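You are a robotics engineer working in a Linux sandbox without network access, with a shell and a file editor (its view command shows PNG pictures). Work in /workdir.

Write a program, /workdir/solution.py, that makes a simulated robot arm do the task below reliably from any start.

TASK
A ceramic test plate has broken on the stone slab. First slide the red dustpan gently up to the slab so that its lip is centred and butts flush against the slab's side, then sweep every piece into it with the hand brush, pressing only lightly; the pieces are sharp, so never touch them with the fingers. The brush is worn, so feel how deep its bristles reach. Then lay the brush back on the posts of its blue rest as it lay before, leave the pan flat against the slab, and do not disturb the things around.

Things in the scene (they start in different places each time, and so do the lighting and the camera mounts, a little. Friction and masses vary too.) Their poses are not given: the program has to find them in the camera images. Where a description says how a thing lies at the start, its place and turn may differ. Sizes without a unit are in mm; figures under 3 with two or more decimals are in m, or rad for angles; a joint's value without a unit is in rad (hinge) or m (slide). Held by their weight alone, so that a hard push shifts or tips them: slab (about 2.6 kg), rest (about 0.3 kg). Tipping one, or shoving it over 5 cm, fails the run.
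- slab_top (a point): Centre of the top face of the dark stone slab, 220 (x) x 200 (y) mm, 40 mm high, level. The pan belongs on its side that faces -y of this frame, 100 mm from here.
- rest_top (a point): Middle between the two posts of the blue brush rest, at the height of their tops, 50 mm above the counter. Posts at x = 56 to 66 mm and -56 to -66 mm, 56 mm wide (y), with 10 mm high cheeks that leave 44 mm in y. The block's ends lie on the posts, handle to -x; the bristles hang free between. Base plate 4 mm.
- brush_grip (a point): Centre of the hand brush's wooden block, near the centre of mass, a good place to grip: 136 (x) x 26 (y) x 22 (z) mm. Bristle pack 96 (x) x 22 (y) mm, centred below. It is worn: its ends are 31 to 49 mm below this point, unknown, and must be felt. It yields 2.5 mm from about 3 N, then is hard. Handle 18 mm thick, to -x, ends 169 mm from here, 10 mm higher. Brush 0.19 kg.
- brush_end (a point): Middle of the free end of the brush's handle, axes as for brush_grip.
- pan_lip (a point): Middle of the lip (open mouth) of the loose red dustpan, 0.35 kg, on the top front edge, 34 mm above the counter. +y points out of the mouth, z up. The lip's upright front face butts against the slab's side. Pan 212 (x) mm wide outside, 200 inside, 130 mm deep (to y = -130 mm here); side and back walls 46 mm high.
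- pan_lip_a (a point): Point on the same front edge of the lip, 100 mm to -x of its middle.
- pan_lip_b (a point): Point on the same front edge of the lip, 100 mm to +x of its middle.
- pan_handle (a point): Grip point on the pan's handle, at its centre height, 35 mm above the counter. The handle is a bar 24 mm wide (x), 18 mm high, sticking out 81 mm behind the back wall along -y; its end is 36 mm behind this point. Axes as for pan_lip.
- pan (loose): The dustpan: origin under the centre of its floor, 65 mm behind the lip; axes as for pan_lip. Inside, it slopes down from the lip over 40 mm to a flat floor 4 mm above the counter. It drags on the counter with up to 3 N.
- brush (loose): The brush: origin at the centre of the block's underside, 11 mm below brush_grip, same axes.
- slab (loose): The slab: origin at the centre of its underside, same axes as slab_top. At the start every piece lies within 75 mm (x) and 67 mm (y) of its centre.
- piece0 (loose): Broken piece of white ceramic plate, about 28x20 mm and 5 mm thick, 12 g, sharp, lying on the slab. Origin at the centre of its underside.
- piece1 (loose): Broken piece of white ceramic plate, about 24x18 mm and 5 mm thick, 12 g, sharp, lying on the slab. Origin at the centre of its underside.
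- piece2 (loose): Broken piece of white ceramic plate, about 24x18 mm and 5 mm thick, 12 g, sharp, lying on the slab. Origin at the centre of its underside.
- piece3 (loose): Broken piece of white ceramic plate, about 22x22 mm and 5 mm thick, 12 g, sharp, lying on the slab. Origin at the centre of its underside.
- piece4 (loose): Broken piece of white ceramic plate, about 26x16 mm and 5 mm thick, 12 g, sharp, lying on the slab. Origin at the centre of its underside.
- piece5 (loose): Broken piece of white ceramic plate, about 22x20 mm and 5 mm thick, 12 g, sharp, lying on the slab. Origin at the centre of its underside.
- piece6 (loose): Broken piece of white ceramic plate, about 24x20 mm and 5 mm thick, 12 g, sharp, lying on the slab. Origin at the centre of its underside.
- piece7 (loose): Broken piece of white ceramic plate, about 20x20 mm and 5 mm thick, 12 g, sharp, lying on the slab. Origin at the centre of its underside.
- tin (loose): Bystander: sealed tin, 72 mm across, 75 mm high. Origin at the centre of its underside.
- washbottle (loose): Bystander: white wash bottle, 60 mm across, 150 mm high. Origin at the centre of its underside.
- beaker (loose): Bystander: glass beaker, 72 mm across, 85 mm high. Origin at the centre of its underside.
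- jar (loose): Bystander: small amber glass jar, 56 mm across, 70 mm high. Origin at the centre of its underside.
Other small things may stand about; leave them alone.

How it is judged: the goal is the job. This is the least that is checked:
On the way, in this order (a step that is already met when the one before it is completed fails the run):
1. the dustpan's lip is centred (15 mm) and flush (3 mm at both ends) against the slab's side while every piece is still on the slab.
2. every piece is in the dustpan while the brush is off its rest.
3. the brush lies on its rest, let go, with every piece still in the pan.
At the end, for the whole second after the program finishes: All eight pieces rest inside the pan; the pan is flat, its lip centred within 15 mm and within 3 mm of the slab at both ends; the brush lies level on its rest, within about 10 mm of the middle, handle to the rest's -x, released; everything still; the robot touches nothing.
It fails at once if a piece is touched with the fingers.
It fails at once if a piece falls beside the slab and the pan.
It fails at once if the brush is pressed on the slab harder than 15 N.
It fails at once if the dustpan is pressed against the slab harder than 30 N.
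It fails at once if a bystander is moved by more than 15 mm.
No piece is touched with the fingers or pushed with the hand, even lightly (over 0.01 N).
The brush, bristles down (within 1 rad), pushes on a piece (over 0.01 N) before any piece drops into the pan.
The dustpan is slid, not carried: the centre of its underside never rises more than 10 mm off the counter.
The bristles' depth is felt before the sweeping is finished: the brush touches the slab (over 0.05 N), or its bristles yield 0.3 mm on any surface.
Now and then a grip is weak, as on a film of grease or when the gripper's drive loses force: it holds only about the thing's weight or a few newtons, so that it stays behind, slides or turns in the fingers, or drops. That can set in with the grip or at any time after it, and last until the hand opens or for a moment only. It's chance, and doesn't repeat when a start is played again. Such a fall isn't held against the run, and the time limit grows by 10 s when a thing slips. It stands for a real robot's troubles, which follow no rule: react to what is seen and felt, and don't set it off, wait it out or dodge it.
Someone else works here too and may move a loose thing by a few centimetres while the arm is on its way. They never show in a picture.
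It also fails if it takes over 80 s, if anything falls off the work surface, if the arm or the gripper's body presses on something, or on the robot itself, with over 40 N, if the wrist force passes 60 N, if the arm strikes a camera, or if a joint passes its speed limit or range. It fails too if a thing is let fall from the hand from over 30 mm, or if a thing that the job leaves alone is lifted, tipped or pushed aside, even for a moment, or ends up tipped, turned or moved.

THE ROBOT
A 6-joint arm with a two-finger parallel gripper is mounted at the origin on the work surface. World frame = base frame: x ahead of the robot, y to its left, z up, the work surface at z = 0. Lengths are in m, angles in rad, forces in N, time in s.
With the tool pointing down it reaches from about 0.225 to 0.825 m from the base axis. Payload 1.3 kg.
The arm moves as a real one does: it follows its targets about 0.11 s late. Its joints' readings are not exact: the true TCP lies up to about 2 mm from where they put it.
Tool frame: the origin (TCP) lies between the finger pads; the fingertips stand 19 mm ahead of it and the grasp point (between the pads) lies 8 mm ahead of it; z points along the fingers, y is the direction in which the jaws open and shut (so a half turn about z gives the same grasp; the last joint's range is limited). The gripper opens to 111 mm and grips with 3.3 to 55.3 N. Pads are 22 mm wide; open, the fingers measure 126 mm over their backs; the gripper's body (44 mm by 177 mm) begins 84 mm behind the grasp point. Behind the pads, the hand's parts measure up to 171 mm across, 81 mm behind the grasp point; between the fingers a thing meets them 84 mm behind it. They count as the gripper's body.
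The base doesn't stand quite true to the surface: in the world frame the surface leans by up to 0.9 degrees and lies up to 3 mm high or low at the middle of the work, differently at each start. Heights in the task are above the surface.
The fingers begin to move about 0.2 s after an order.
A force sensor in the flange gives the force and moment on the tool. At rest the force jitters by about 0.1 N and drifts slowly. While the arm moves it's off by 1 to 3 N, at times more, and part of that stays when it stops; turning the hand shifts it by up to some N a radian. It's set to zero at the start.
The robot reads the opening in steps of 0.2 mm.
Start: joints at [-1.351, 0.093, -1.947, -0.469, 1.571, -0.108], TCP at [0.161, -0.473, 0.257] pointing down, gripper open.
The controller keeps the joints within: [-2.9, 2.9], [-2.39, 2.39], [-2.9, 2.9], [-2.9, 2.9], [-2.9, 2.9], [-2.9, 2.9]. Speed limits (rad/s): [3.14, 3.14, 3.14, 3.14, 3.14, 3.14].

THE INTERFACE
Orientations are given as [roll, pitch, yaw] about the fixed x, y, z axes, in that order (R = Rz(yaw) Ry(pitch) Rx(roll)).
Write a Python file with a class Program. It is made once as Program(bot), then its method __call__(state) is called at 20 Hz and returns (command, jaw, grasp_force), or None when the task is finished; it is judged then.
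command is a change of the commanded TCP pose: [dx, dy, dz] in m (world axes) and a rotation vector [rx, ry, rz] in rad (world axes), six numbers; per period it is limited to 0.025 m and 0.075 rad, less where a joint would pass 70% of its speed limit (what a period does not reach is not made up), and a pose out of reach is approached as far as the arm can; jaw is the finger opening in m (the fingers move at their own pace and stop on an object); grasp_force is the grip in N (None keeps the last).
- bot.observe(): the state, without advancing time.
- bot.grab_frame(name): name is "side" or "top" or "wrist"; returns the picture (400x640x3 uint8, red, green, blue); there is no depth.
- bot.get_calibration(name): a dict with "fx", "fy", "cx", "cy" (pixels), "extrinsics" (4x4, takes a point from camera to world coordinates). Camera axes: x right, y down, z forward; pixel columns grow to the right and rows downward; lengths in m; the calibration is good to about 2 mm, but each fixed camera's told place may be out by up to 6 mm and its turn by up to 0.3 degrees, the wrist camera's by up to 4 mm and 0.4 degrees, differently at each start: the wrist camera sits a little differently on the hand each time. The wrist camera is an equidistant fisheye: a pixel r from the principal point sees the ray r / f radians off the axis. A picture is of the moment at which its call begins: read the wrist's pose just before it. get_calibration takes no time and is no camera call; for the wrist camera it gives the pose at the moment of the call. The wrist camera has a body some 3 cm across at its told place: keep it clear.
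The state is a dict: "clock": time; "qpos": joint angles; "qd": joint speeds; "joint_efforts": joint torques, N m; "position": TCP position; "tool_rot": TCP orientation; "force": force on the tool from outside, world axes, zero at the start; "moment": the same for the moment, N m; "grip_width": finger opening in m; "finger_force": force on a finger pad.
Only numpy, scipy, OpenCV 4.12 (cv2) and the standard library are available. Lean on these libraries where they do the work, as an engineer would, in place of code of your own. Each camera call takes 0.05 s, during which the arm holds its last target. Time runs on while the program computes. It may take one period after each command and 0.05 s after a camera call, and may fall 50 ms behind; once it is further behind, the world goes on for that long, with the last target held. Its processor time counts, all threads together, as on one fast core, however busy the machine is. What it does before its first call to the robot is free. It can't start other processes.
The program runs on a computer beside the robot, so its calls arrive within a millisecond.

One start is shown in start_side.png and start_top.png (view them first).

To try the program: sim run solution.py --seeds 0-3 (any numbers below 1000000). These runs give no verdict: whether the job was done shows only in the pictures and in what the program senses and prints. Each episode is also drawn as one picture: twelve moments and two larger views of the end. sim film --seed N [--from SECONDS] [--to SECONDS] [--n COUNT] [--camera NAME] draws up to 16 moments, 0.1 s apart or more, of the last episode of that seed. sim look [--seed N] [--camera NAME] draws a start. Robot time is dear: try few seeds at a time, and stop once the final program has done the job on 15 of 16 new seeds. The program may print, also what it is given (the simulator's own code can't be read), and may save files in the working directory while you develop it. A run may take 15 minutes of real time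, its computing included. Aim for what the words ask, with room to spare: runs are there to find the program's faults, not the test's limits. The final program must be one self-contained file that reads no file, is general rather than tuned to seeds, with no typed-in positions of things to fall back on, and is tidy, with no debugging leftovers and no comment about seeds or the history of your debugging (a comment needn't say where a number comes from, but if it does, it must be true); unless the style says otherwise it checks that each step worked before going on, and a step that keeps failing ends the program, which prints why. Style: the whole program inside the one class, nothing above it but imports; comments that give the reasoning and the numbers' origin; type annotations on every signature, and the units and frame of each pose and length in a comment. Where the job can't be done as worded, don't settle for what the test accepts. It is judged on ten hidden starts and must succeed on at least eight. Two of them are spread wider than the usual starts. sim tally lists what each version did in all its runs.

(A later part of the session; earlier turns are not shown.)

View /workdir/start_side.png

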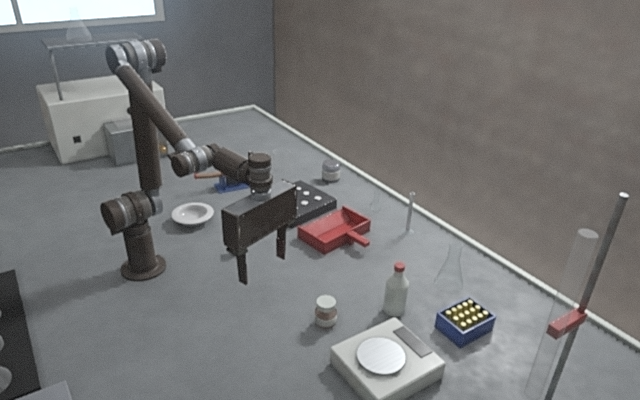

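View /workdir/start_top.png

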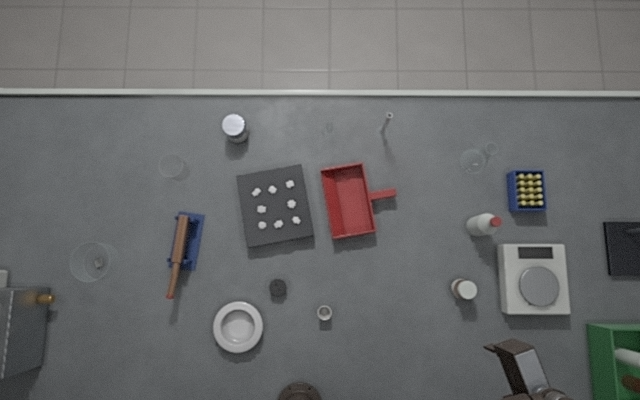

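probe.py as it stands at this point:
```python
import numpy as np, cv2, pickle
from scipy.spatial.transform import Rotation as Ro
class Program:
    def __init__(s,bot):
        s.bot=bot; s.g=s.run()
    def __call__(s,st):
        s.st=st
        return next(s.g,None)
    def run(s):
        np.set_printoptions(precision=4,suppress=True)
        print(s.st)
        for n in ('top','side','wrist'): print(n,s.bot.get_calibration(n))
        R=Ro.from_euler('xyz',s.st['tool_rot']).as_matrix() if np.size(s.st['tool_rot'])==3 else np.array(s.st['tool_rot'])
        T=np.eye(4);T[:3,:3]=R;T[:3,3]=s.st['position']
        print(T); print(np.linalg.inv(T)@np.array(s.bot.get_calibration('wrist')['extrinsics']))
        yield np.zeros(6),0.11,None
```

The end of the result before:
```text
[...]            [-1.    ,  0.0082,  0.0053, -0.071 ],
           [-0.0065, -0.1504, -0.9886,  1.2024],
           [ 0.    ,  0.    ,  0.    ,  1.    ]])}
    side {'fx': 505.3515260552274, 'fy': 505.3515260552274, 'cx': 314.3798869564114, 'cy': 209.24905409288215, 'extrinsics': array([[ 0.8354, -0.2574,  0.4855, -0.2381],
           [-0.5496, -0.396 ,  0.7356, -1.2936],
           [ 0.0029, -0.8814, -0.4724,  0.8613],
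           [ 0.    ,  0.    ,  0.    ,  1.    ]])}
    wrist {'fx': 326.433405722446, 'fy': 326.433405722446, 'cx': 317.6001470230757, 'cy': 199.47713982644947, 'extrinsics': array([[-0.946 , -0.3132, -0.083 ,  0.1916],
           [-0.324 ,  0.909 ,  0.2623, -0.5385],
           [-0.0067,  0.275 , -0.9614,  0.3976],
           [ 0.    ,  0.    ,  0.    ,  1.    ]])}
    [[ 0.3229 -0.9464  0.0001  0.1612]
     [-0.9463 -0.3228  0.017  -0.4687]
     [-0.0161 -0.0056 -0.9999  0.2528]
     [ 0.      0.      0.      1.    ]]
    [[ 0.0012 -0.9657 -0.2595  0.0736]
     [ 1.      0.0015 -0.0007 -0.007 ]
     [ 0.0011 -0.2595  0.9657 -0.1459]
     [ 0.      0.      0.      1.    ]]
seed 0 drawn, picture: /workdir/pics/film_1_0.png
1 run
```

```bash
cd /workdir; cat > probe.py <<'E'
import numpy as np, cv2, pickle, time
from scipy.spatial.transform import Rotation as Ro
class Program:
    def __init__(s,bot):
        s.bot=bot; s.g=s.run(); s.sh=[]; s.log=[]; s.jaw=0.11; s.F=None
    def __call__(s,st):
        s.st=st
        if not s.log: s.p=st['position'].copy(); s.R=Ro.from_euler('xyz',st['tool_rot'])
        s.log.append((st,s.p.copy()))
        r=next(s.g,None)
        if r is None: pickle.dump((s.sh,s.log),open('d/p_%d.pkl'%int(s.sh[0][3]['fx']*1000),'wb')); print(int(s.sh[0][3]['fx']*1000))
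        return r
    def shot(s,n,tag):
        st=s.bot.observe(); c=s.bot.get_calibration(n); im=s.bot.grab_frame(n); s.sh.append((tag,n,im,c,st)); return im,c
    def go(s,p,yaw,v=0.35):
        R=Ro.from_euler('xyz',[np.pi,0,yaw]); p0=s.p.copy(); R0=s.R; w=(R*R0.inv()).as_rotvec()
        n=int(max(np.linalg.norm(p-p0)/v,np.linalg.norm(w)/0.9,0.4)*1.5/0.05)+1
        for i in range(1,n+1):
            u=i/n; u=u*u*(3-2*u); pn=p0+(p-p0)*u; Rn=Ro.from_rotvec(w*u)*R0
            c=np.r_[pn-s.p,(Rn*s.R.inv()).as_rotvec()]; s.p=pn; s.R=Rn
            yield c,s.jaw,s.F
        for i in range(8): yield np.zeros(6),s.jaw,s.F
        print(p,s.st['position']-p,s.st['tool_rot'],s.st['force'],s.st['clock'])
    def run(s):
        np.set_printoptions(precision=4,suppress=True)
        im,c=s.shot('top','start'); s.shot('side','start');s.shot('wrist','start')
        E=c['extrinsics']
        def loc(m,z):
            n,l,stt,ce=cv2.connectedComponentsWithStats(m.astype(np.uint8)); best=None
            for i in np.argsort(-stt[1:,4])+1:
                d=E[:3,:3]@np.array([(ce[i,0]-c['cx'])/c['fx'],(ce[i,1]-c['cy'])/c['fy'],1]); p=E[:3,3]+d*(z-E[2,3])/d[2]
                if abs(p[1])<0.55: return p
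        f=im.astype(float)
        pan=loc(f[...,0]>1.7*f[...,1],0.02); rest=loc(f[...,2]>1.5*f[...,0],0.02)
        print(pan,rest)
        yield from s.go(pan+[0,-0.11,0.2],-np.pi/2); s.shot('wrist','pan-90')
        yield from s.go(pan+[0,0.1,0.2],0); s.shot('wrist','mid'); s.shot('top','mid');s.shot('side','mid')
        yield from s.go(rest+[0,0,0.18],0); s.shot('wrist','brush')
        s.jaw=0.06
        yield from s.go(rest+[0,0,0.10],0); s.shot('wrist','brushlow')
E
sim run probe.py --seeds 0-3
```

```text
seed 0: ran (10.45 s)
  peaks (forces smoothed over 0.04 s; joint_speed as a share of its limit): {'wrist_N': 2.38, 'joint_speed': 0.3}
  printed:
    [ 0.5729 -0.0454  0.02  ] [0.5452 0.4137 0.02  ]
    [ 0.5729 -0.1554  0.22  ] [-0.0002 -0.0034  0.0046] [ 3.136  -0.0154 -1.5713] [ 2.1813 -0.6508 -0.4777] 2.8
    [0.5729 0.0546 0.22  ] [ 0.     -0.0048  0.0048] [ 3.1358 -0.0163 -0.001 ] [-7.496  -3.6702 -0.3607] 5.9
    [0.5452 0.4137 0.2   ] [-0.0017 -0.0031  0.0048] [ 3.1367 -0.016   0.0019] [-7.7137 -3.2815 -0.2111] 8.0
    [0.5452 0.4137 0.12  ] [ 0.0001 -0.0044  0.0053] [ 3.1365 -0.017  -0.001 ] [-7.8634 -3.4114 -0.1356] 9.1
    396484
seed 1: ran (10.45 s)
  peaks (forces smoothed over 0.04 s; joint_speed as a share of its limit): {'wrist_N': 2.19, 'joint_speed': 0.3}
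  printed:
    [ 0.5763 -0.0244  0.02  ] [0.5081 0.4029 0.02  ]
    [ 0.5763 -0.1344  0.22  ] [ 0.0037 -0.0001  0.0079] [-3.1381 -0.0227 -1.5664] [-1.6152 -0.1663  0.1072] 2.9
    [0.5763 0.0756 0.22  ] [ 0.0035 -0.001   0.0081] [-3.1413 -0.0242  0.0053] [0.8795 5.1509 0.4796] 6.0
    [0.5081 0.4029 0.2   ] [ 0.0029 -0.0001  0.0079] [-3.1376 -0.0233  0.0056] [1.7059 5.3216 0.8141] 8.0
    [0.5081 0.4029 0.12  ] [ 0.004  -0.0006  0.0085] [-3.1378 -0.0247  0.0043] [1.5109 5.4541 0.4798] 9.1
    396484
seed 2: ran (10.1 s)
  peaks (forces smoothed over 0.04 s; joint_speed as a share of its limit): {'wrist_N': 2.33, 'joint_speed': 0.32}
  printed:
    [ 0.5091 -0.048   0.02  ] [0.4796 0.3658 0.02  ]
    [ 0.5091 -0.158   0.22  ] [-0.0018 -0.0015  0.0017] [ 3.1347 -0.0085 -1.5734] [-0.3657 -0.6125  0.001 ] 2.6
    [0.5091 0.052  0.22  ] [-0.0011 -0.0029  0.0021] [ 3.1352 -0.0105 -0.0025] [-0.3089  1.6743  0.2377] 5.7
    [0.4796 0.3658 0.2   ] [-0.0023 -0.0022  0.0018] [ 3.1358 -0.0098 -0.0011] [-0.6083  1.5616 -0.0202] 7.65
    [0.4796 0.3658 0.12  ] [-0.0017 -0.0018  0.0024] [ 3.1363 -0.0109 -0.0011] [-0.1562  1.7364 -0.064 ] 8.75
    396484
seed 3: ran (10.25 s)
  peaks (forces smoothed over 0.04 s; joint_speed as a share of its limit): {'wrist_N': 2.63, 'joint_speed': 0.3}
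  printed:
    [ 0.5936 -0.0639  0.02  ] [0.5592 0.3472 0.02  ]
    [ 0.5936 -0.1739  0.22  ] [-0.0027 -0.0027  0.0019] [ 3.135  -0.0091 -1.5758] [ 0.0651 -0.7828 -0.5759] 2.8
    [0.5936 0.0361 0.22  ] [-0.0027 -0.003   0.0017] [ 3.1346 -0.0095 -0.004 ] [-1.5271  0.1133 -0.4557] 5.9
    [0.5592 0.3472 0.2   ] [-0.0026 -0.0036  0.0019] [ 3.1351 -0.0097 -0.0053] [-1.801  -0.2799 -0.3796] 7.8
    [0.5592 0.3472 0.12  ] [-0.0015 -0.004   0.0024] [ 3.1353 -0.0108 -0.0064] [-1.6063  0.2228 -0.4387] 8.9
    396484
seed 0 drawn, picture: /workdir/pics/film_5_0.png
seed 1 drawn, picture: /workdir/pics/film_5_1.png
seed 2 drawn, picture: /workdir/pics/film_5_2.png
seed 3 drawn, picture: /workdir/pics/film_5_3.png
4 run
```

```bash
cd /workdir; ls d; python3 -c "
import pickle,cv2,numpy as np
np.set_printoptions(precision=4,suppress=True,linewidth=200)
sh,log=pickle.load(open('d/p_396484.pkl','rb'))
im=[s[2][...,::-1] for s in sh[3:]]
cv2.imwrite('m.png',np.vstack([np.hstack(im[i:i+2]) for i in (0,2,4)]))
for st,p in log[:200:3]: print(round(st['clock'],2),p,(st['position']-p)*1000,st['tool_rot'],st['force'],st['moment'],round(st['grip_width'],4))
"
```

View /workdir/m.png

```text
p_396484.pkl
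0.0 [ 0.1574 -0.4724  0.2496] [0. 0. 0.] [ 3.1383  0.0235 -1.2473] [0. 0. 0.] [0.0124 0.0083 0.0047] 0.1111
0.3 [ 0.1623 -0.4684  0.2493] [-4.2975 -4.0134  0.6661] [ 3.1381  0.0223 -1.2497] [-0.6888 -0.1402  0.1612] [-0.032   0.0578 -0.0033] 0.1111
0.45 [ 0.1761 -0.4573  0.2483] [ -7.7394 -11.6357   7.5015] [ 3.139   0.0039 -1.2553] [-0.851  -0.2872  1.1436] [-0.0306  0.0325 -0.0093] 0.1101
0.6 [ 0.1976 -0.4399  0.2468] [-11.5294 -14.3248   8.4949] [ 3.1396  0.0019 -1.2661] [-0.3647  0.057   0.138 ] [-0.0084  0.0207 -0.0061] 0.1101
0.75 [ 0.2254 -0.4175  0.2448] [-15.0528 -17.5139   9.1524] [ 3.1397 -0.0003 -1.2836] [-0.157   0.4092 -1.3585] [0.0056 0.027  0.0006] 0.1101
0.9 [ 0.2581 -0.3911  0.2425] [-17.8369 -20.0813   9.5134] [ 3.14   -0.0024 -1.3062] [-0.5104  0.1575  0.339 ] [-0.0073  0.0298 -0.0068] 0.1101
1.05 [ 0.2946 -0.3616  0.2399] [-19.759  -21.9341   9.7865] [ 3.1409 -0.0044 -1.3325] [-1.4582 -0.5322  1.1911] [ 0.0126  0.0054 -0.0211] 0.1101
1.2 [ 0.3335 -0.3303  0.2372] [-21.2812 -22.8648  11.0751] [-3.1415 -0.0087 -1.3621] [-0.6194 -0.2505 -0.4805] [ 0.0168  0.0119 -0.0126] 0.1101
1.35 [ 0.3735 -0.298   0.2343] [-23.3197 -21.5386  11.2525] [-3.1409 -0.0111 -1.3935] [-0.8812 -0.2828  0.7079] [ 0.0384  0.0171 -0.0177] 0.1101
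1.5 [ 0.4133 -0.2659  0.2315] [-24.2885 -20.548    9.8192] [ 3.1406 -0.0106 -1.4255] [-0.8488 -0.4569  0.0662] [ 0.015   0.004  -0.0333] 0.1101
1.65 [ 0.4515 -0.2351  0.2288] [-23.4502 -19.8584   9.778 ] [ 3.1407 -0.0126 -1.4568] [-1.6159  1.0499 -0.1148] [ 0.0182  0.0047 -0.0182] 0.1101
1.8 [ 0.4869 -0.2065  0.2263] [-20.8549 -17.2677   9.7007] [-3.1378 -0.0092 -1.4859] [-1.8219  0.4551  1.3883] [ 0.0112  0.0122 -0.0157] 0.1101
1.95 [ 0.5182 -0.1813  0.2241] [-16.954  -14.2858  10.2096] [-3.1326 -0.0096 -1.5111] [ 0.1256  0.1859 -0.1426] [ 0.0032 -0.0064 -0.0042] 0.1101
2.1 [ 0.544  -0.1605  0.2223] [-13.0882  -9.8569   9.9468] [-3.1331 -0.0106 -1.531 ] [-1.0715 -0.1935  0.1993] [ 0.0351 -0.0045 -0.0437] 0.1101
2.25 [ 0.5631 -0.1451  0.2209] [-7.8971 -2.5567  9.5969] [-3.1329 -0.0099 -1.5432] [ 0.3657  1.198  -0.1831] [ 0.1157 -0.0291 -0.007 ] 0.1101
2.4 [ 0.5741 -0.1362  0.2202] [-2.965   0.541   9.1625] [-3.1344 -0.0139 -1.5554] [-0.7925 -0.2182  1.015 ] [ 0.0667 -0.0011 -0.0109] 0.1101
2.55 [ 0.5763 -0.1344  0.22  ] [2.4839 1.8613 8.3851] [-3.1364 -0.019  -1.563 ] [-1.2481 -0.039   0.112 ] [ 0.0571  0.0018 -0.01  ] 0.1101
2.7 [ 0.5763 -0.1344  0.22  ] [3.5022 0.4159 8.0097] [-3.1377 -0.0216 -1.5662] [-1.5173 -0.3852  0.4729] [ 0.0247  0.0223 -0.0207] 0.1101
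2.85 [ 0.5763 -0.1344  0.22  ] [3.6716 0.0339 7.8976] [-3.138  -0.0224 -1.5664] [-1.3202 -0.1153  0.3563] [ 0.0309  0.0142 -0.0222] 0.1101
3.05 [ 0.5763 -0.1336  0.22  ] [ 3.7279 -1.0415  7.8628] [-3.1383 -0.0231 -1.566 ] [-1.5724 -0.3399  0.1948] [ 0.0372  0.0254 -0.023 ] 0.1101
3.2 [ 0.5763 -0.1292  0.22  ] [ 3.7407 -5.3991  7.8551] [-3.1386 -0.0232 -1.552 ] [-1.0599 -0.1585  0.1431] [ 0.0286  0.0262 -0.0218] 0.1101
3.35 [ 0.5763 -0.1215  0.22  ] [  3.9292 -12.2257   7.8609] [-3.1395 -0.0235 -1.5173] [-1.7683 -1.0297  0.2514] [ 0.0171  0.0128 -0.0221] 0.1101
3.5 [ 0.5763 -0.111   0.22  ] [  4.665  -12.8197   5.7777] [ 3.1397 -0.0245 -1.4492] [-1.09   -0.2323 -0.3346] [-0.0026  0.0213 -0.0086] 0.1101
3.65 [ 0.5763 -0.0982  0.22  ] [  5.0429 -13.5495   5.2074] [ 3.1394 -0.0228 -1.3637] [-0.4651 -0.243  -0.5531] [ 0.0127 -0.0072 -0.0198] 0.1101
3.8 [ 0.5763 -0.0835  0.22  ] [  5.0691 -15.2045   5.1668] [ 3.1396 -0.022  -1.2636] [ 0.66   -0.1461  0.314 ] [0.0031 0.0061 0.0036] 0.1101
3.95 [ 0.5763 -0.0673  0.22  ] [  5.231  -15.924    5.2345] [ 3.1399 -0.0215 -1.1493] [-0.7535 -0.0249 -1.372 ] [0.0201 0.0011 0.013 ] 0.1101
4.1 [ 0.5763 -0.0501  0.22  ] [  5.3734 -16.464    5.2904] [ 3.1401 -0.021  -1.0255] [0.4121 0.8787 0.0681] [0.0246 0.0123 0.0291] 0.1101
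4.25 [ 0.5763 -0.0324  0.22  ] [  5.518  -16.672    5.3301] [ 3.1405 -0.0206 -0.8955] [ 1.0543  0.4121 -0.0062] [ 0.0232 -0.0082  0.0222] 0.1101
4.4 [ 0.5763 -0.0146  0.22  ] [  5.6363 -16.6328   5.3608] [ 3.1408 -0.0202 -0.7628] [1.2706 2.0377 1.4401] [ 0.0428 -0.0015  0.0454] 0.1101
4.55 [0.5763 0.0028 0.22  ] [  5.76   -16.2907   5.3844] [ 3.1412 -0.0199 -0.6305] [2.8878 2.6052 1.0763] [0.0277 0.0131 0.0455] 0.1101
4.7 [0.5763 0.0194 0.22  ] [  5.8687 -15.6401   5.3902] [ 3.1416 -0.0195 -0.5025] [ 2.3943  2.0331 -0.4061] [0.0407 0.0042 0.0514] 0.1101
4.85 [0.5763 0.0346 0.22  ] [  5.6893 -14.6665   5.4635] [-3.1412 -0.0192 -0.3818] [2.4365 3.5382 0.6282] [0.0324 0.0068 0.0581] 0.1101
5.0 [0.5763 0.0482 0.22  ] [  5.0209 -13.4202   5.4497] [-3.1409 -0.0187 -0.2721] [1.2021 3.4744 0.9113] [0.0627 0.0261 0.0787] 0.1101
5.15 [0.5763 0.0595 0.22  ] [  4.1455 -11.8299   5.4721] [-3.1406 -0.0184 -0.1765] [1.8996 4.2197 0.7691] [0.0391 0.0024 0.0799] 0.1101
5.3 [0.5763 0.0681 0.22  ] [ 3.1844 -9.5143  5.4739] [-3.1402 -0.0183 -0.0979] [1.466  4.3629 0.6169] [ 0.0327 -0.0005  0.0838] 0.1101
5.45 [0.5763 0.0736 0.22  ] [ 2.491  -5.8344  5.7736] [-3.1397 -0.0189 -0.0385] [ 1.7745  4.9177 -0.0651] [0.0385 0.0127 0.0993] 0.1101
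5.6 [0.5763 0.0756 0.22  ] [ 2.8599 -0.2991  7.3651] [-3.139  -0.0225 -0.0011] [1.2256 5.7415 0.0461] [0.0214 0.0021 0.0876] 0.1101
5.75 [0.5763 0.0756 0.22  ] [ 3.2891 -0.3994  7.9024] [-3.1396 -0.0237  0.0051] [1.5914 5.7255 0.3068] [0.0305 0.013  0.0916] 0.1101
5.9 [0.5763 0.0756 0.22  ] [ 3.478  -1.3549  8.0829] [ 3.1402 -0.0241  0.0052] [1.3154 5.5049 0.343 ] [0.0393 0.0134 0.0981] 0.1101
6.2 [0.5761 0.0767 0.2199] [ 3.7781 -1.8155  8.2461] [-3.1396 -0.0243  0.0052] [1.241  5.5512 0.454 ] [0.0343 0.0029 0.0881] 0.1101
6.35 [0.5728 0.0925 0.219 ] [  7.0003 -17.1772   9.2014] [-3.141  -0.0243 -0.0036] [ 1.1069  4.959  -0.0463] [ 0.0343 -0.0011  0.0737] 0.1101
6.5 [0.5663 0.1236 0.2171] [ 10.9262 -24.4875  11.9591] [-3.1351 -0.0286 -0.0032] [1.949  4.5537 0.0383] [ 0.031  -0.0056  0.1024] 0.1101
6.65 [0.5576 0.1655 0.2145] [ 13.0607 -31.0732  13.8517] [-3.1394 -0.032  -0.0011] [1.7361 4.2517 0.5587] [ 0.027  -0.0119  0.0902] 0.1101
6.8 [0.5475 0.2139 0.2115] [ 11.8596 -34.7338  11.6016] [-3.1396 -0.0265  0.0001] [ 1.153   5.7143 -0.9756] [ 0.03   -0.015   0.0992] 0.1101
6.95 [0.5369 0.2645 0.2085] [ 10.4937 -36.073    9.3236] [-3.1407 -0.0213  0.0009] [-0.067   5.5486  0.7089] [0.0267 0.01   0.1012] 0.1101
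7.1 [0.5268 0.313  0.2055] [ 10.8332 -33.2421  10.0239] [-3.136  -0.0246  0.0017] [1.0974 5.811  0.8919] [ 0.0204 -0.0023  0.0816] 0.1101
7.25 [0.5181 0.3549 0.2029] [  7.6152 -24.7311   9.72  ] [-3.1285 -0.0208  0.0069] [ 1.5988  4.9011 -0.0827] [0.0325 0.013  0.0805] 0.1101
7.4 [0.5116 0.3859 0.201 ] [  4.2551 -15.5192   9.1533] [-3.1287 -0.0201  0.0111] [1.7114 4.6948 0.3895] [ 0.0403 -0.0049  0.0811] 0.1101
7.55 [0.5083 0.4018 0.2001] [ 1.9414 -5.886   8.3494] [-3.1308 -0.0198  0.0112] [0.8438 5.5835 0.2792] [0.1068 0.0467 0.0838] 0.1101
7.7 [0.5081 0.4029 0.2   ] [1.9596 0.2677 7.821 ] [-3.1351 -0.0219  0.0078] [1.6497 5.3397 0.4331] [0.0477 0.0385 0.1008] 0.1101
7.85 [0.5081 0.4029 0.2   ] [ 3.0073 -0.293   7.9228] [-3.1371 -0.0232  0.0052] [1.5684 5.4392 0.5862] [ 0.0215 -0.008   0.112 ] 0.1101
8.0 [0.5081 0.4029 0.2   ] [ 2.9052 -0.1239  7.9288] [-3.1376 -0.0233  0.0056] [1.7059 5.3216 0.8141] [0.0309 0.0145 0.0915] 0.1101
8.2 [0.5081 0.4029 0.1892] [ 3.6982  0.1612 17.3954] [-3.1377 -0.0244  0.0055] [1.4047 5.5849 0.2505] [-0.0011  0.013   0.0918] 0.1101
8.35 [0.5081 0.4029 0.1646] [ 5.5544  1.478  27.9509] [-3.1338 -0.0301  0.0055] [0.7868 5.5057 0.9275] [0.0348 0.0081 0.0915] 0.1002
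8.5 [0.5081 0.4029 0.1381] [ 5.1123  1.23   27.3269] [-3.1357 -0.0272  0.0056] [1.7808 5.4811 0.295 ] [ 0.0465 -0.0041  0.0831] 0.0772
8.65 [0.5081 0.4029 0.1213] [ 4.6484  0.8853 19.3497] [-3.1374 -0.0246  0.0055] [ 1.2827  5.5072 -0.0664] [0.039  0.0002 0.0837] 0.0612
8.8 [0.5081 0.4029 0.12  ] [3.9723 0.4386 9.5661] [-3.138  -0.0237  0.0056] [ 1.4673  5.4838 -0.1177] [0.032  0.0175 0.0937] 0.06
8.95 [0.5081 0.4029 0.12  ] [4.0993 0.2791 9.1658] [-3.1367 -0.0256  0.0053] [1.3679 5.6498 0.5319] [ 0.043  -0.0056  0.0881] 0.06
9.1 [0.5081 0.4029 0.12  ] [ 3.9931 -0.6176  8.5109] [-3.1378 -0.0247  0.0043] [1.5109 5.4541 0.4798] [0.0383 0.0114 0.0934] 0.06
```

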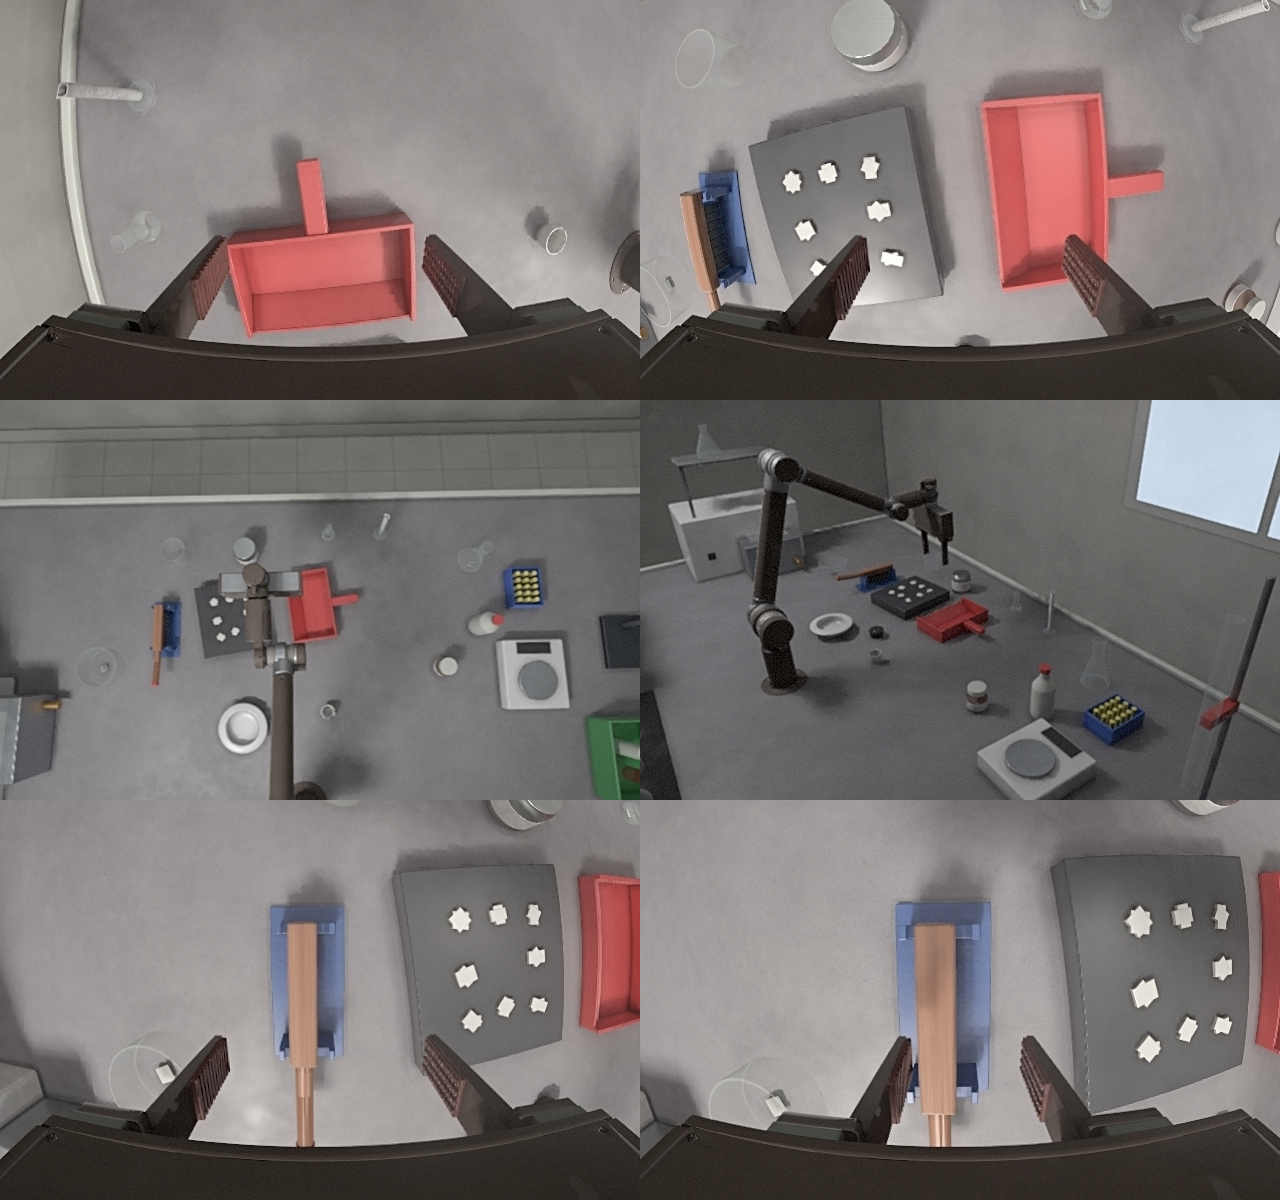

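```bash
cd /workdir; cat > vis.py <<'E'
import cv2
import numpy as np
from scipy.optimize import least_squares
from scipy.spatial.transform import Rotation

class Program:
    # Shapes as boxes (x0, x1, y0, y1, z0, z1), in m, in each thing's own frame, from the task's
    # sizes. Origins: slab_top, pan_lip, brush_grip and rest_top. The rest's base plate is not
    # given; its outline was measured in wrist pictures.
    SHAPES = {
        "slab": [(-.110, .110, -.100, .100, -.040, 0)],
        "pan": [(-.106, .106, -.130, 0, -.034, 0),
                (-.106, -.100, -.130, 0, -.034, .012), (.100, .106, -.130, 0, -.034, .012),
                (-.106, .106, -.130, -.124, -.034, .012), (-.012, .012, -.211, -.130, -.008, .010)],
        "brush": [(-.068, .068, -.013, .013, -.011, .011), (-.169, -.068, -.008, .008, .005, .015)],
        "rest": [(-.080, .080, -.040, .040, -.050, -.046),
                 (.056, .066, -.028, .028, -.046, .010), (-.066, -.056, -.028, .028, -.046, .010)],
    }
    # Height of each origin above the counter, m (the brush's while it lies on its rest).
    HEIGHT = {"slab": .040, "pan": .034, "brush": .061, "rest": .050}

    # ------------------------------------------------------------------ geometry

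    @staticmethod
    def pose(x: float = 0., y: float = 0., z: float = 0., yaw: float = 0.,
             pitch: float = 0., roll: float = 0.) -> np.ndarray:
        """4x4 pose from a position (m) and angles (rad) in the parent frame."""
        out = np.eye(4)
        out[:3, :3] = Rotation.from_euler("xyz", [roll, pitch, yaw]).as_matrix()
        out[:3, 3] = x, y, z
        return out

    @staticmethod
    def apply(pose: np.ndarray, points: np.ndarray) -> np.ndarray:
        """Points (m) given in the pose's own frame, expressed in its parent frame."""
        return np.asarray(points) @ pose[:3, :3].T + pose[:3, 3]

    @staticmethod
    def yaw_of(pose: np.ndarray) -> float:
        """Heading (rad) of the pose's x axis in its parent frame."""
        return float(np.arctan2(pose[1, 0], pose[0, 0]))

    @staticmethod
    def crosses(eye: np.ndarray, points: np.ndarray, box: tuple, reach: float) -> np.ndarray:
        """Whether the sight lines from eye through points (m, the box's frame) enter the box
        before `reach` times the way to the point."""
        ray = points - eye
        ray = np.where(np.abs(ray) < 1e-9, 1e-9, ray)
        a, b = (np.array(box[0::2]) - eye) / ray, (np.array(box[1::2]) - eye) / ray
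        near, far = np.minimum(a, b).max(axis=-1), np.maximum(a, b).min(axis=-1)
        return (near < far) & (far > 0) & (near < reach)

    # ------------------------------------------------------------------ seeing

    def make_view(self, camera, image, calib, tool, width):
        view = {"image": image, "camera": np.array(calib["extrinsics"]), "fisheye": camera == "wrist",
                "f": np.array([calib["fx"], calib["fy"]]), "c": np.array([calib["cx"], calib["cy"]]),
                "tool": tool, "blockers": []}
        if view["fisheye"]:
            half = width / 2
            hand = [(-.027, .027, -.095, .095, -.140, -.066)]
            for lo, hi, z in ((half - .002, half + .011, .021), (half - .002, half + .019, -.020), (half - .002, half + .045, -.055)):
                hand += [(-.014, .014, lo, hi, -.070, z), (-.014, .014, -hi, -lo, -.070, z)]
            view["blockers"].append((tool, hand))
        return view

    def project(self, view: dict, points: np.ndarray) -> np.ndarray:
        """Pixels (column, row) of world points (m)."""
        local = (points - view["camera"][:3, 3]) @ view["camera"][:3, :3]
        if view["fisheye"]:
            radial = np.hypot(local[..., 0], local[..., 1]) + 1e-12
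            scale = np.arctan2(radial, local[..., 2]) / radial
        else:
            scale = 1 / local[..., 2]
        return local[..., :2] * scale[..., None] * view["f"] + view["c"]

    def visible(self, view: dict, points: np.ndarray) -> np.ndarray:
        """Which world points (m) lie in the picture and behind none of the view's blockers."""
        pixels = self.project(view, points)
        seen = np.all((pixels > 3) & (pixels < np.array(view["image"].shape[1::-1]) - 4), axis=-1)
        for frame, boxes in view["blockers"]:
            back = np.linalg.inv(frame)
            eye, local = self.apply(back, view["camera"][:3, 3]), self.apply(back, points)
            for box in boxes:
                seen &= ~self.crosses(eye, local, box, 1.)
        return seen

    @staticmethod
    def sample(image: np.ndarray, pixels: np.ndarray) -> np.ndarray:
        """The image's values at a 2-D array of pixel positions."""
        return cv2.remap(image, pixels.astype(np.float32), None, cv2.INTER_LINEAR,
                         borderMode=cv2.BORDER_REPLICATE)

    @staticmethod
    def likeness(view: dict, name: str) -> np.ndarray:
        """A picture that is high on the named thing and steps down by about 1 at its outline.
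        Log colour ratios, less their median (the grey counter), don't depend on the lighting."""
        if name not in view:
            r, g, b = cv2.split(cv2.log(cv2.GaussianBlur(view["image"], (0, 0), .7).astype(np.float32) + 15))
            red, yellow = r - g, g - b
            red, yellow = red - np.median(red[::8, ::8]), yellow - np.median(yellow[::8, ::8])
            if name == "slab":
                view[name] = -2 * r
            elif name == "pan":
                view[name] = np.clip((red - np.maximum(yellow, 0)) / .5, 0, 1.2)
            elif name == "brush":
                view[name] = np.clip(np.minimum(red / .25, yellow / .15), 0, 1.2)
            else:
                view[name] = np.clip(np.minimum(-red / .15, -yellow / .25), 0, 1.2)
        return view[name]

    def search(self, view: dict, name: str, around: np.ndarray, span: tuple, turn: float) -> np.ndarray:
        """Rough world pose: the best match of the thing's plan outline within +-span (m, world
        x and y) and +-turn (rad) of the world pose `around`, in the picture laid flat on its plane."""
        cell = .003
        boxes = np.array(self.SHAPES[name])
        half = int(np.hypot(np.abs(boxes[:, :2]).max(), np.abs(boxes[:, 2:4]).max()) / cell) + 4
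        xs, ys = (around[i, 3] + cell * np.arange(-half - int(span[i] / cell), half + int(span[i] / cell) + 1)
                  for i in (0, 1))
        level = around[2, 3] + (boxes[0, 5] if name != "pan" else 0)
        grid = np.dstack([*np.meshgrid(xs, ys), np.full((len(ys), len(xs)), level)])
        flat = self.sample(self.likeness(view, name), self.project(view, grid))
        seen = cv2.erode(self.visible(view, grid).astype(np.uint8), np.ones((3, 3), np.uint8))
        slope = np.dstack([cv2.Sobel(flat, -1, 1, 0), cv2.Sobel(flat, -1, 0, 1)]) / 4
        slope *= seen[..., None] / np.maximum(np.linalg.norm(slope, axis=2, keepdims=True), .5)
        best, found = -np.inf, around
        for yaw in self.yaw_of(around) + np.linspace(-turn, turn, 2 * int(turn / .07) + 1):
            plan = np.zeros((2 * half + 1,) * 2, np.float32)
            for x0, x1, y0, y1, _, _ in boxes:
                corners = self.apply(self.pose(yaw=yaw), [(x0, y0, 0), (x1, y0, 0), (x1, y1, 0), (x0, y1, 0)])
                cv2.fillConvexPoly(plan, np.rint(corners[:, :2] / cell + half).astype(np.int32), 1.)
            plan = cv2.GaussianBlur(plan, (0, 0), 1.)
            outline = np.dstack([cv2.Sobel(plan, -1, 1, 0), cv2.Sobel(plan, -1, 0, 1)])
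            _, score, _, (i, j) = cv2.minMaxLoc(cv2.matchTemplate(slope, outline, cv2.TM_CCORR))
            if score > best:
                best, found = score, self.pose(xs[i + half], ys[j + half], around[2, 3], yaw)
        return found

    def outline(self, view: dict, name: str, pose: np.ndarray) -> tuple:
        """Visible points of the thing's silhouette at a world pose, and for each a point 0.5 mm
        outside it; both in m in the thing's frame."""
        eye = self.apply(np.linalg.inv(pose), view["camera"][:3, 3])
        points, outer = [], []
        for box in self.SHAPES[name]:
            limits = np.reshape(box, (3, 2))
            facing = np.c_[eye < limits[:, 0], eye > limits[:, 1]]
            for along, a, b in ((0, 1, 2), (1, 2, 0), (2, 0, 1)):
                for i, j in ((0, 0), (0, 1), (1, 0), (1, 1)):
                    if facing[a, i] == facing[b, j]:
                        continue
                    steps = np.arange(limits[along, 0] + .003, limits[along, 1] - .002, .004)
                    edge = np.zeros((len(steps), 3))
                    edge[:, along], edge[:, a], edge[:, b] = steps, limits[a, i], limits[b, j]
                    normal = np.cross(np.eye(3)[along], edge - eye)
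                    normal *= np.sign(np.sum(normal * (edge - limits.mean(axis=1)), axis=1))[:, None]
                    points.append(edge)
                    outer.append(edge + .0005 * normal / np.linalg.norm(normal, axis=1, keepdims=True))
        points, outer = np.vstack(points), np.vstack(outer)
        keep = self.visible(view, self.apply(pose, points))
        for box in self.SHAPES[name]:
            keep &= ~self.crosses(eye, outer, box, np.inf)
        return points[keep], outer[keep]

    def fit(self, view: dict, name: str, start: np.ndarray, freedom: tuple, reaches: tuple = (10, 5, 3)) -> tuple:
        """Refine a world pose so that the silhouette lies on the picture's edges. `freedom` is how
        far x, y, z (m), yaw, pitch, roll (rad) may plausibly be off, in the thing's frame; 0 fixes
        one. Returns the pose and the share of the visible outline that found its edge."""
        freedom = np.array(freedom)
        free = freedom > 0
        change, share = np.zeros(free.sum()), 0.

        def moved(values: np.ndarray) -> np.ndarray:
            full = np.zeros(6)
            full[free] = values * freedom[free]
            return start @ self.pose(*full)

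        for reach in reaches:
            points, outer = self.outline(view, name, moved(change))
            if len(points) < 15:
                return start, 0.
            pixels = self.project(view, self.apply(moved(change), points))
            normals = self.project(view, self.apply(moved(change), outer)) - pixels
            normals /= np.linalg.norm(normals, axis=1, keepdims=True)
            offsets = np.arange(-reach - 2, reach + 2.1, .5)
            profile = self.sample(self.likeness(view, name), pixels[:, None] + offsets[:, None] * normals[:, None])
            drop = profile[:, :-4] - profile[:, 4:]
            offsets = offsets[2:-2]
            peak = 2 + np.argmax((drop * (1 - .5 * (offsets / reach) ** 2))[:, 2:-2], axis=1)
            window = peak[:, None] + np.arange(-2, 3)
            weight = np.maximum(np.take_along_axis(drop, window, axis=1), 0) ** 2 + 1e-9
            edges = pixels + normals * (np.sum(weight * offsets[window], axis=1) / weight.sum(axis=1))[:, None]
            clear = weight[:, 2] > .15 ** 2

            def misfit(values: np.ndarray) -> np.ndarray:
                off = self.project(view, self.apply(moved(values), points)) - edges
                return np.r_[np.sum(off * normals, axis=1)[clear], values]

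            result = least_squares(misfit, change, loss="cauchy", f_scale=reach / 5, max_nfev=8)
            change = result.x
            share = np.sum(np.abs(result.fun[:clear.sum()]) < 1.5) / len(points)
        return moved(change), float(share)
E
cat > tv.py <<'E'
import pickle,cv2,numpy as np,time
from vis import Program
np.set_printoptions(precision=4,suppress=True,linewidth=200)
sh,log=pickle.load(open('d/p_396484.pkl','rb'))
P=Program(); 
def V(s):
    st=s[4]; r=st['tool_rot']; return P.make_view(s[1],s[2],s[3],P.pose(*st['position'],r[2],r[1],r[0]),st['grip_width'])
out=[];poses={}
for k,s in enumerate(sh):
    if k in (1,2,5,6): continue
    v=V(s); im=cv2.resize(s[2][...,::-1],None,fx=2,fy=2,interpolation=cv2.INTER_CUBIC)
    g=np.dstack(np.meshgrid(np.arange(0,1,.004),np.arange(-.6,.8,.004))+(np.zeros((350,250)),))
    for n in ('pan','slab','brush','rest'):
        t=time.process_time()
        if k==0: p=P.search(v,n,P.pose(.55,.1,P.HEIGHT[n]),(.3,.55),.75) if n!='rest' else poses['brush']@P.pose(z=-.011)
        else: p=P.search(v,n,poses[n],(.06,.06),.3)
        t1=time.process_time()
        q,sc=P.fit(v,n,p,(.01,.01,.005 if k else 0,.1,0,0))
        if k==0: poses[n]=q
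        print(s[0],n,p[:3,3],q[:3,3],round(P.yaw_of(q),4),round(sc,2),round(t1-t,3),round(time.process_time()-t1,3))
        pts,_=P.outline(v,n,q)
        for u in P.project(v,P.apply(q,pts)): cv2.circle(im,(int(u[0]*2+1),int(u[1]*2+1)),1,(0,255,0),-1)
    if k==8:
        gg=g[~P.visible(v,g)]
        for u in P.project(v,gg): cv2.circle(im,(int(u[0]*2+1),int(u[1]*2+1)),0,(0,255,255),-1)
    out.append(im)
cv2.imwrite('m.png',np.vstack([out[1],out[2]]));cv2.imwrite('m2.png',np.vstack([out[3],out[4]]))
E
OMP_NUM_THREADS=1 OPENBLAS_NUM_THREADS=1 python3 tv.py
```

View /workdir/m.png

View /workdir/m2.png

```text
start pan [0.565 0.046 0.034] [0.5692 0.0462 0.034 ] 0.1246 0.95 0.387 0.019
start slab [0.55  0.214 0.04 ] [0.5486 0.2031 0.04  ] 0.1742 0.53 0.249 0.018
start brush [0.505 0.427 0.061] [0.5043 0.4308 0.061 ] 0.0343 0.76 0.251 0.015
start rest [0.5043 0.4308 0.05  ] [0.5081 0.4285 0.05  ] 0.0025 0.4 0.0 0.025
pan-90 pan [0.5752 0.0372 0.034 ] [0.5713 0.0448 0.0324] 0.1341 0.88 0.084 0.025
pan-90 slab [0.4886 0.1431 0.04  ] [0.4886 0.1431 0.04  ] -0.1258 0.0 0.05 0.002
pan-90 brush [0.4443 0.3708 0.061 ] [0.4443 0.3708 0.061 ] -0.2657 0.0 0.055 0.002
pan-90 rest [0.4481 0.3685 0.05  ] [0.4481 0.3685 0.05  ] -0.2975 0.0 0.031 0.002
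mid pan [0.5662 0.0432 0.034 ] [0.5671 0.0429 0.0333] 0.1311 0.94 0.117 0.039
mid slab [0.5636 0.2001 0.04  ] [0.5675 0.2038 0.0242] 0.1852 0.5 0.064 0.037
mid brush [0.5103 0.4188 0.061 ] [0.4986 0.4781 0.0158] -0.0139 0.92 0.074 0.035
mid rest [0.5141 0.4225 0.05  ] [ 0.509   0.4734 -0.0088] 0.0053 0.54 0.042 0.032
brush pan [0.5602 0.0762 0.034 ] [0.5657 0.0444 0.0359] 0.1506 1.0 0.121 0.044
brush slab [0.5456 0.2211 0.04  ] [0.5421 0.2133 0.0366] 0.1878 0.79 0.062 0.031
brush brush [0.5433 0.4218 0.061 ] [0.5863 0.4267 0.0304] 0.0195 0.36 0.076 0.033
brush rest [0.5141 0.4225 0.05  ] [0.518  0.4224 0.0491] 0.009 0.84 0.042 0.027
brushlow pan [0.5572 0.0852 0.034 ] [0.5554 0.084  0.019 ] 0.245 0.19 0.119 0.044
brushlow slab [0.5426 0.2181 0.04  ] [0.5434 0.2125 0.0364] 0.1858 1.0 0.069 0.03
brushlow brush [0.5103 0.4248 0.061 ] [0.5117 0.4255 0.0402] 0.0096 1.0 0.064 0.022
brushlow rest [0.5171 0.4225 0.05  ] [0.5183 0.4222 0.0485] 0.0136 0.98 0.037 0.022
```

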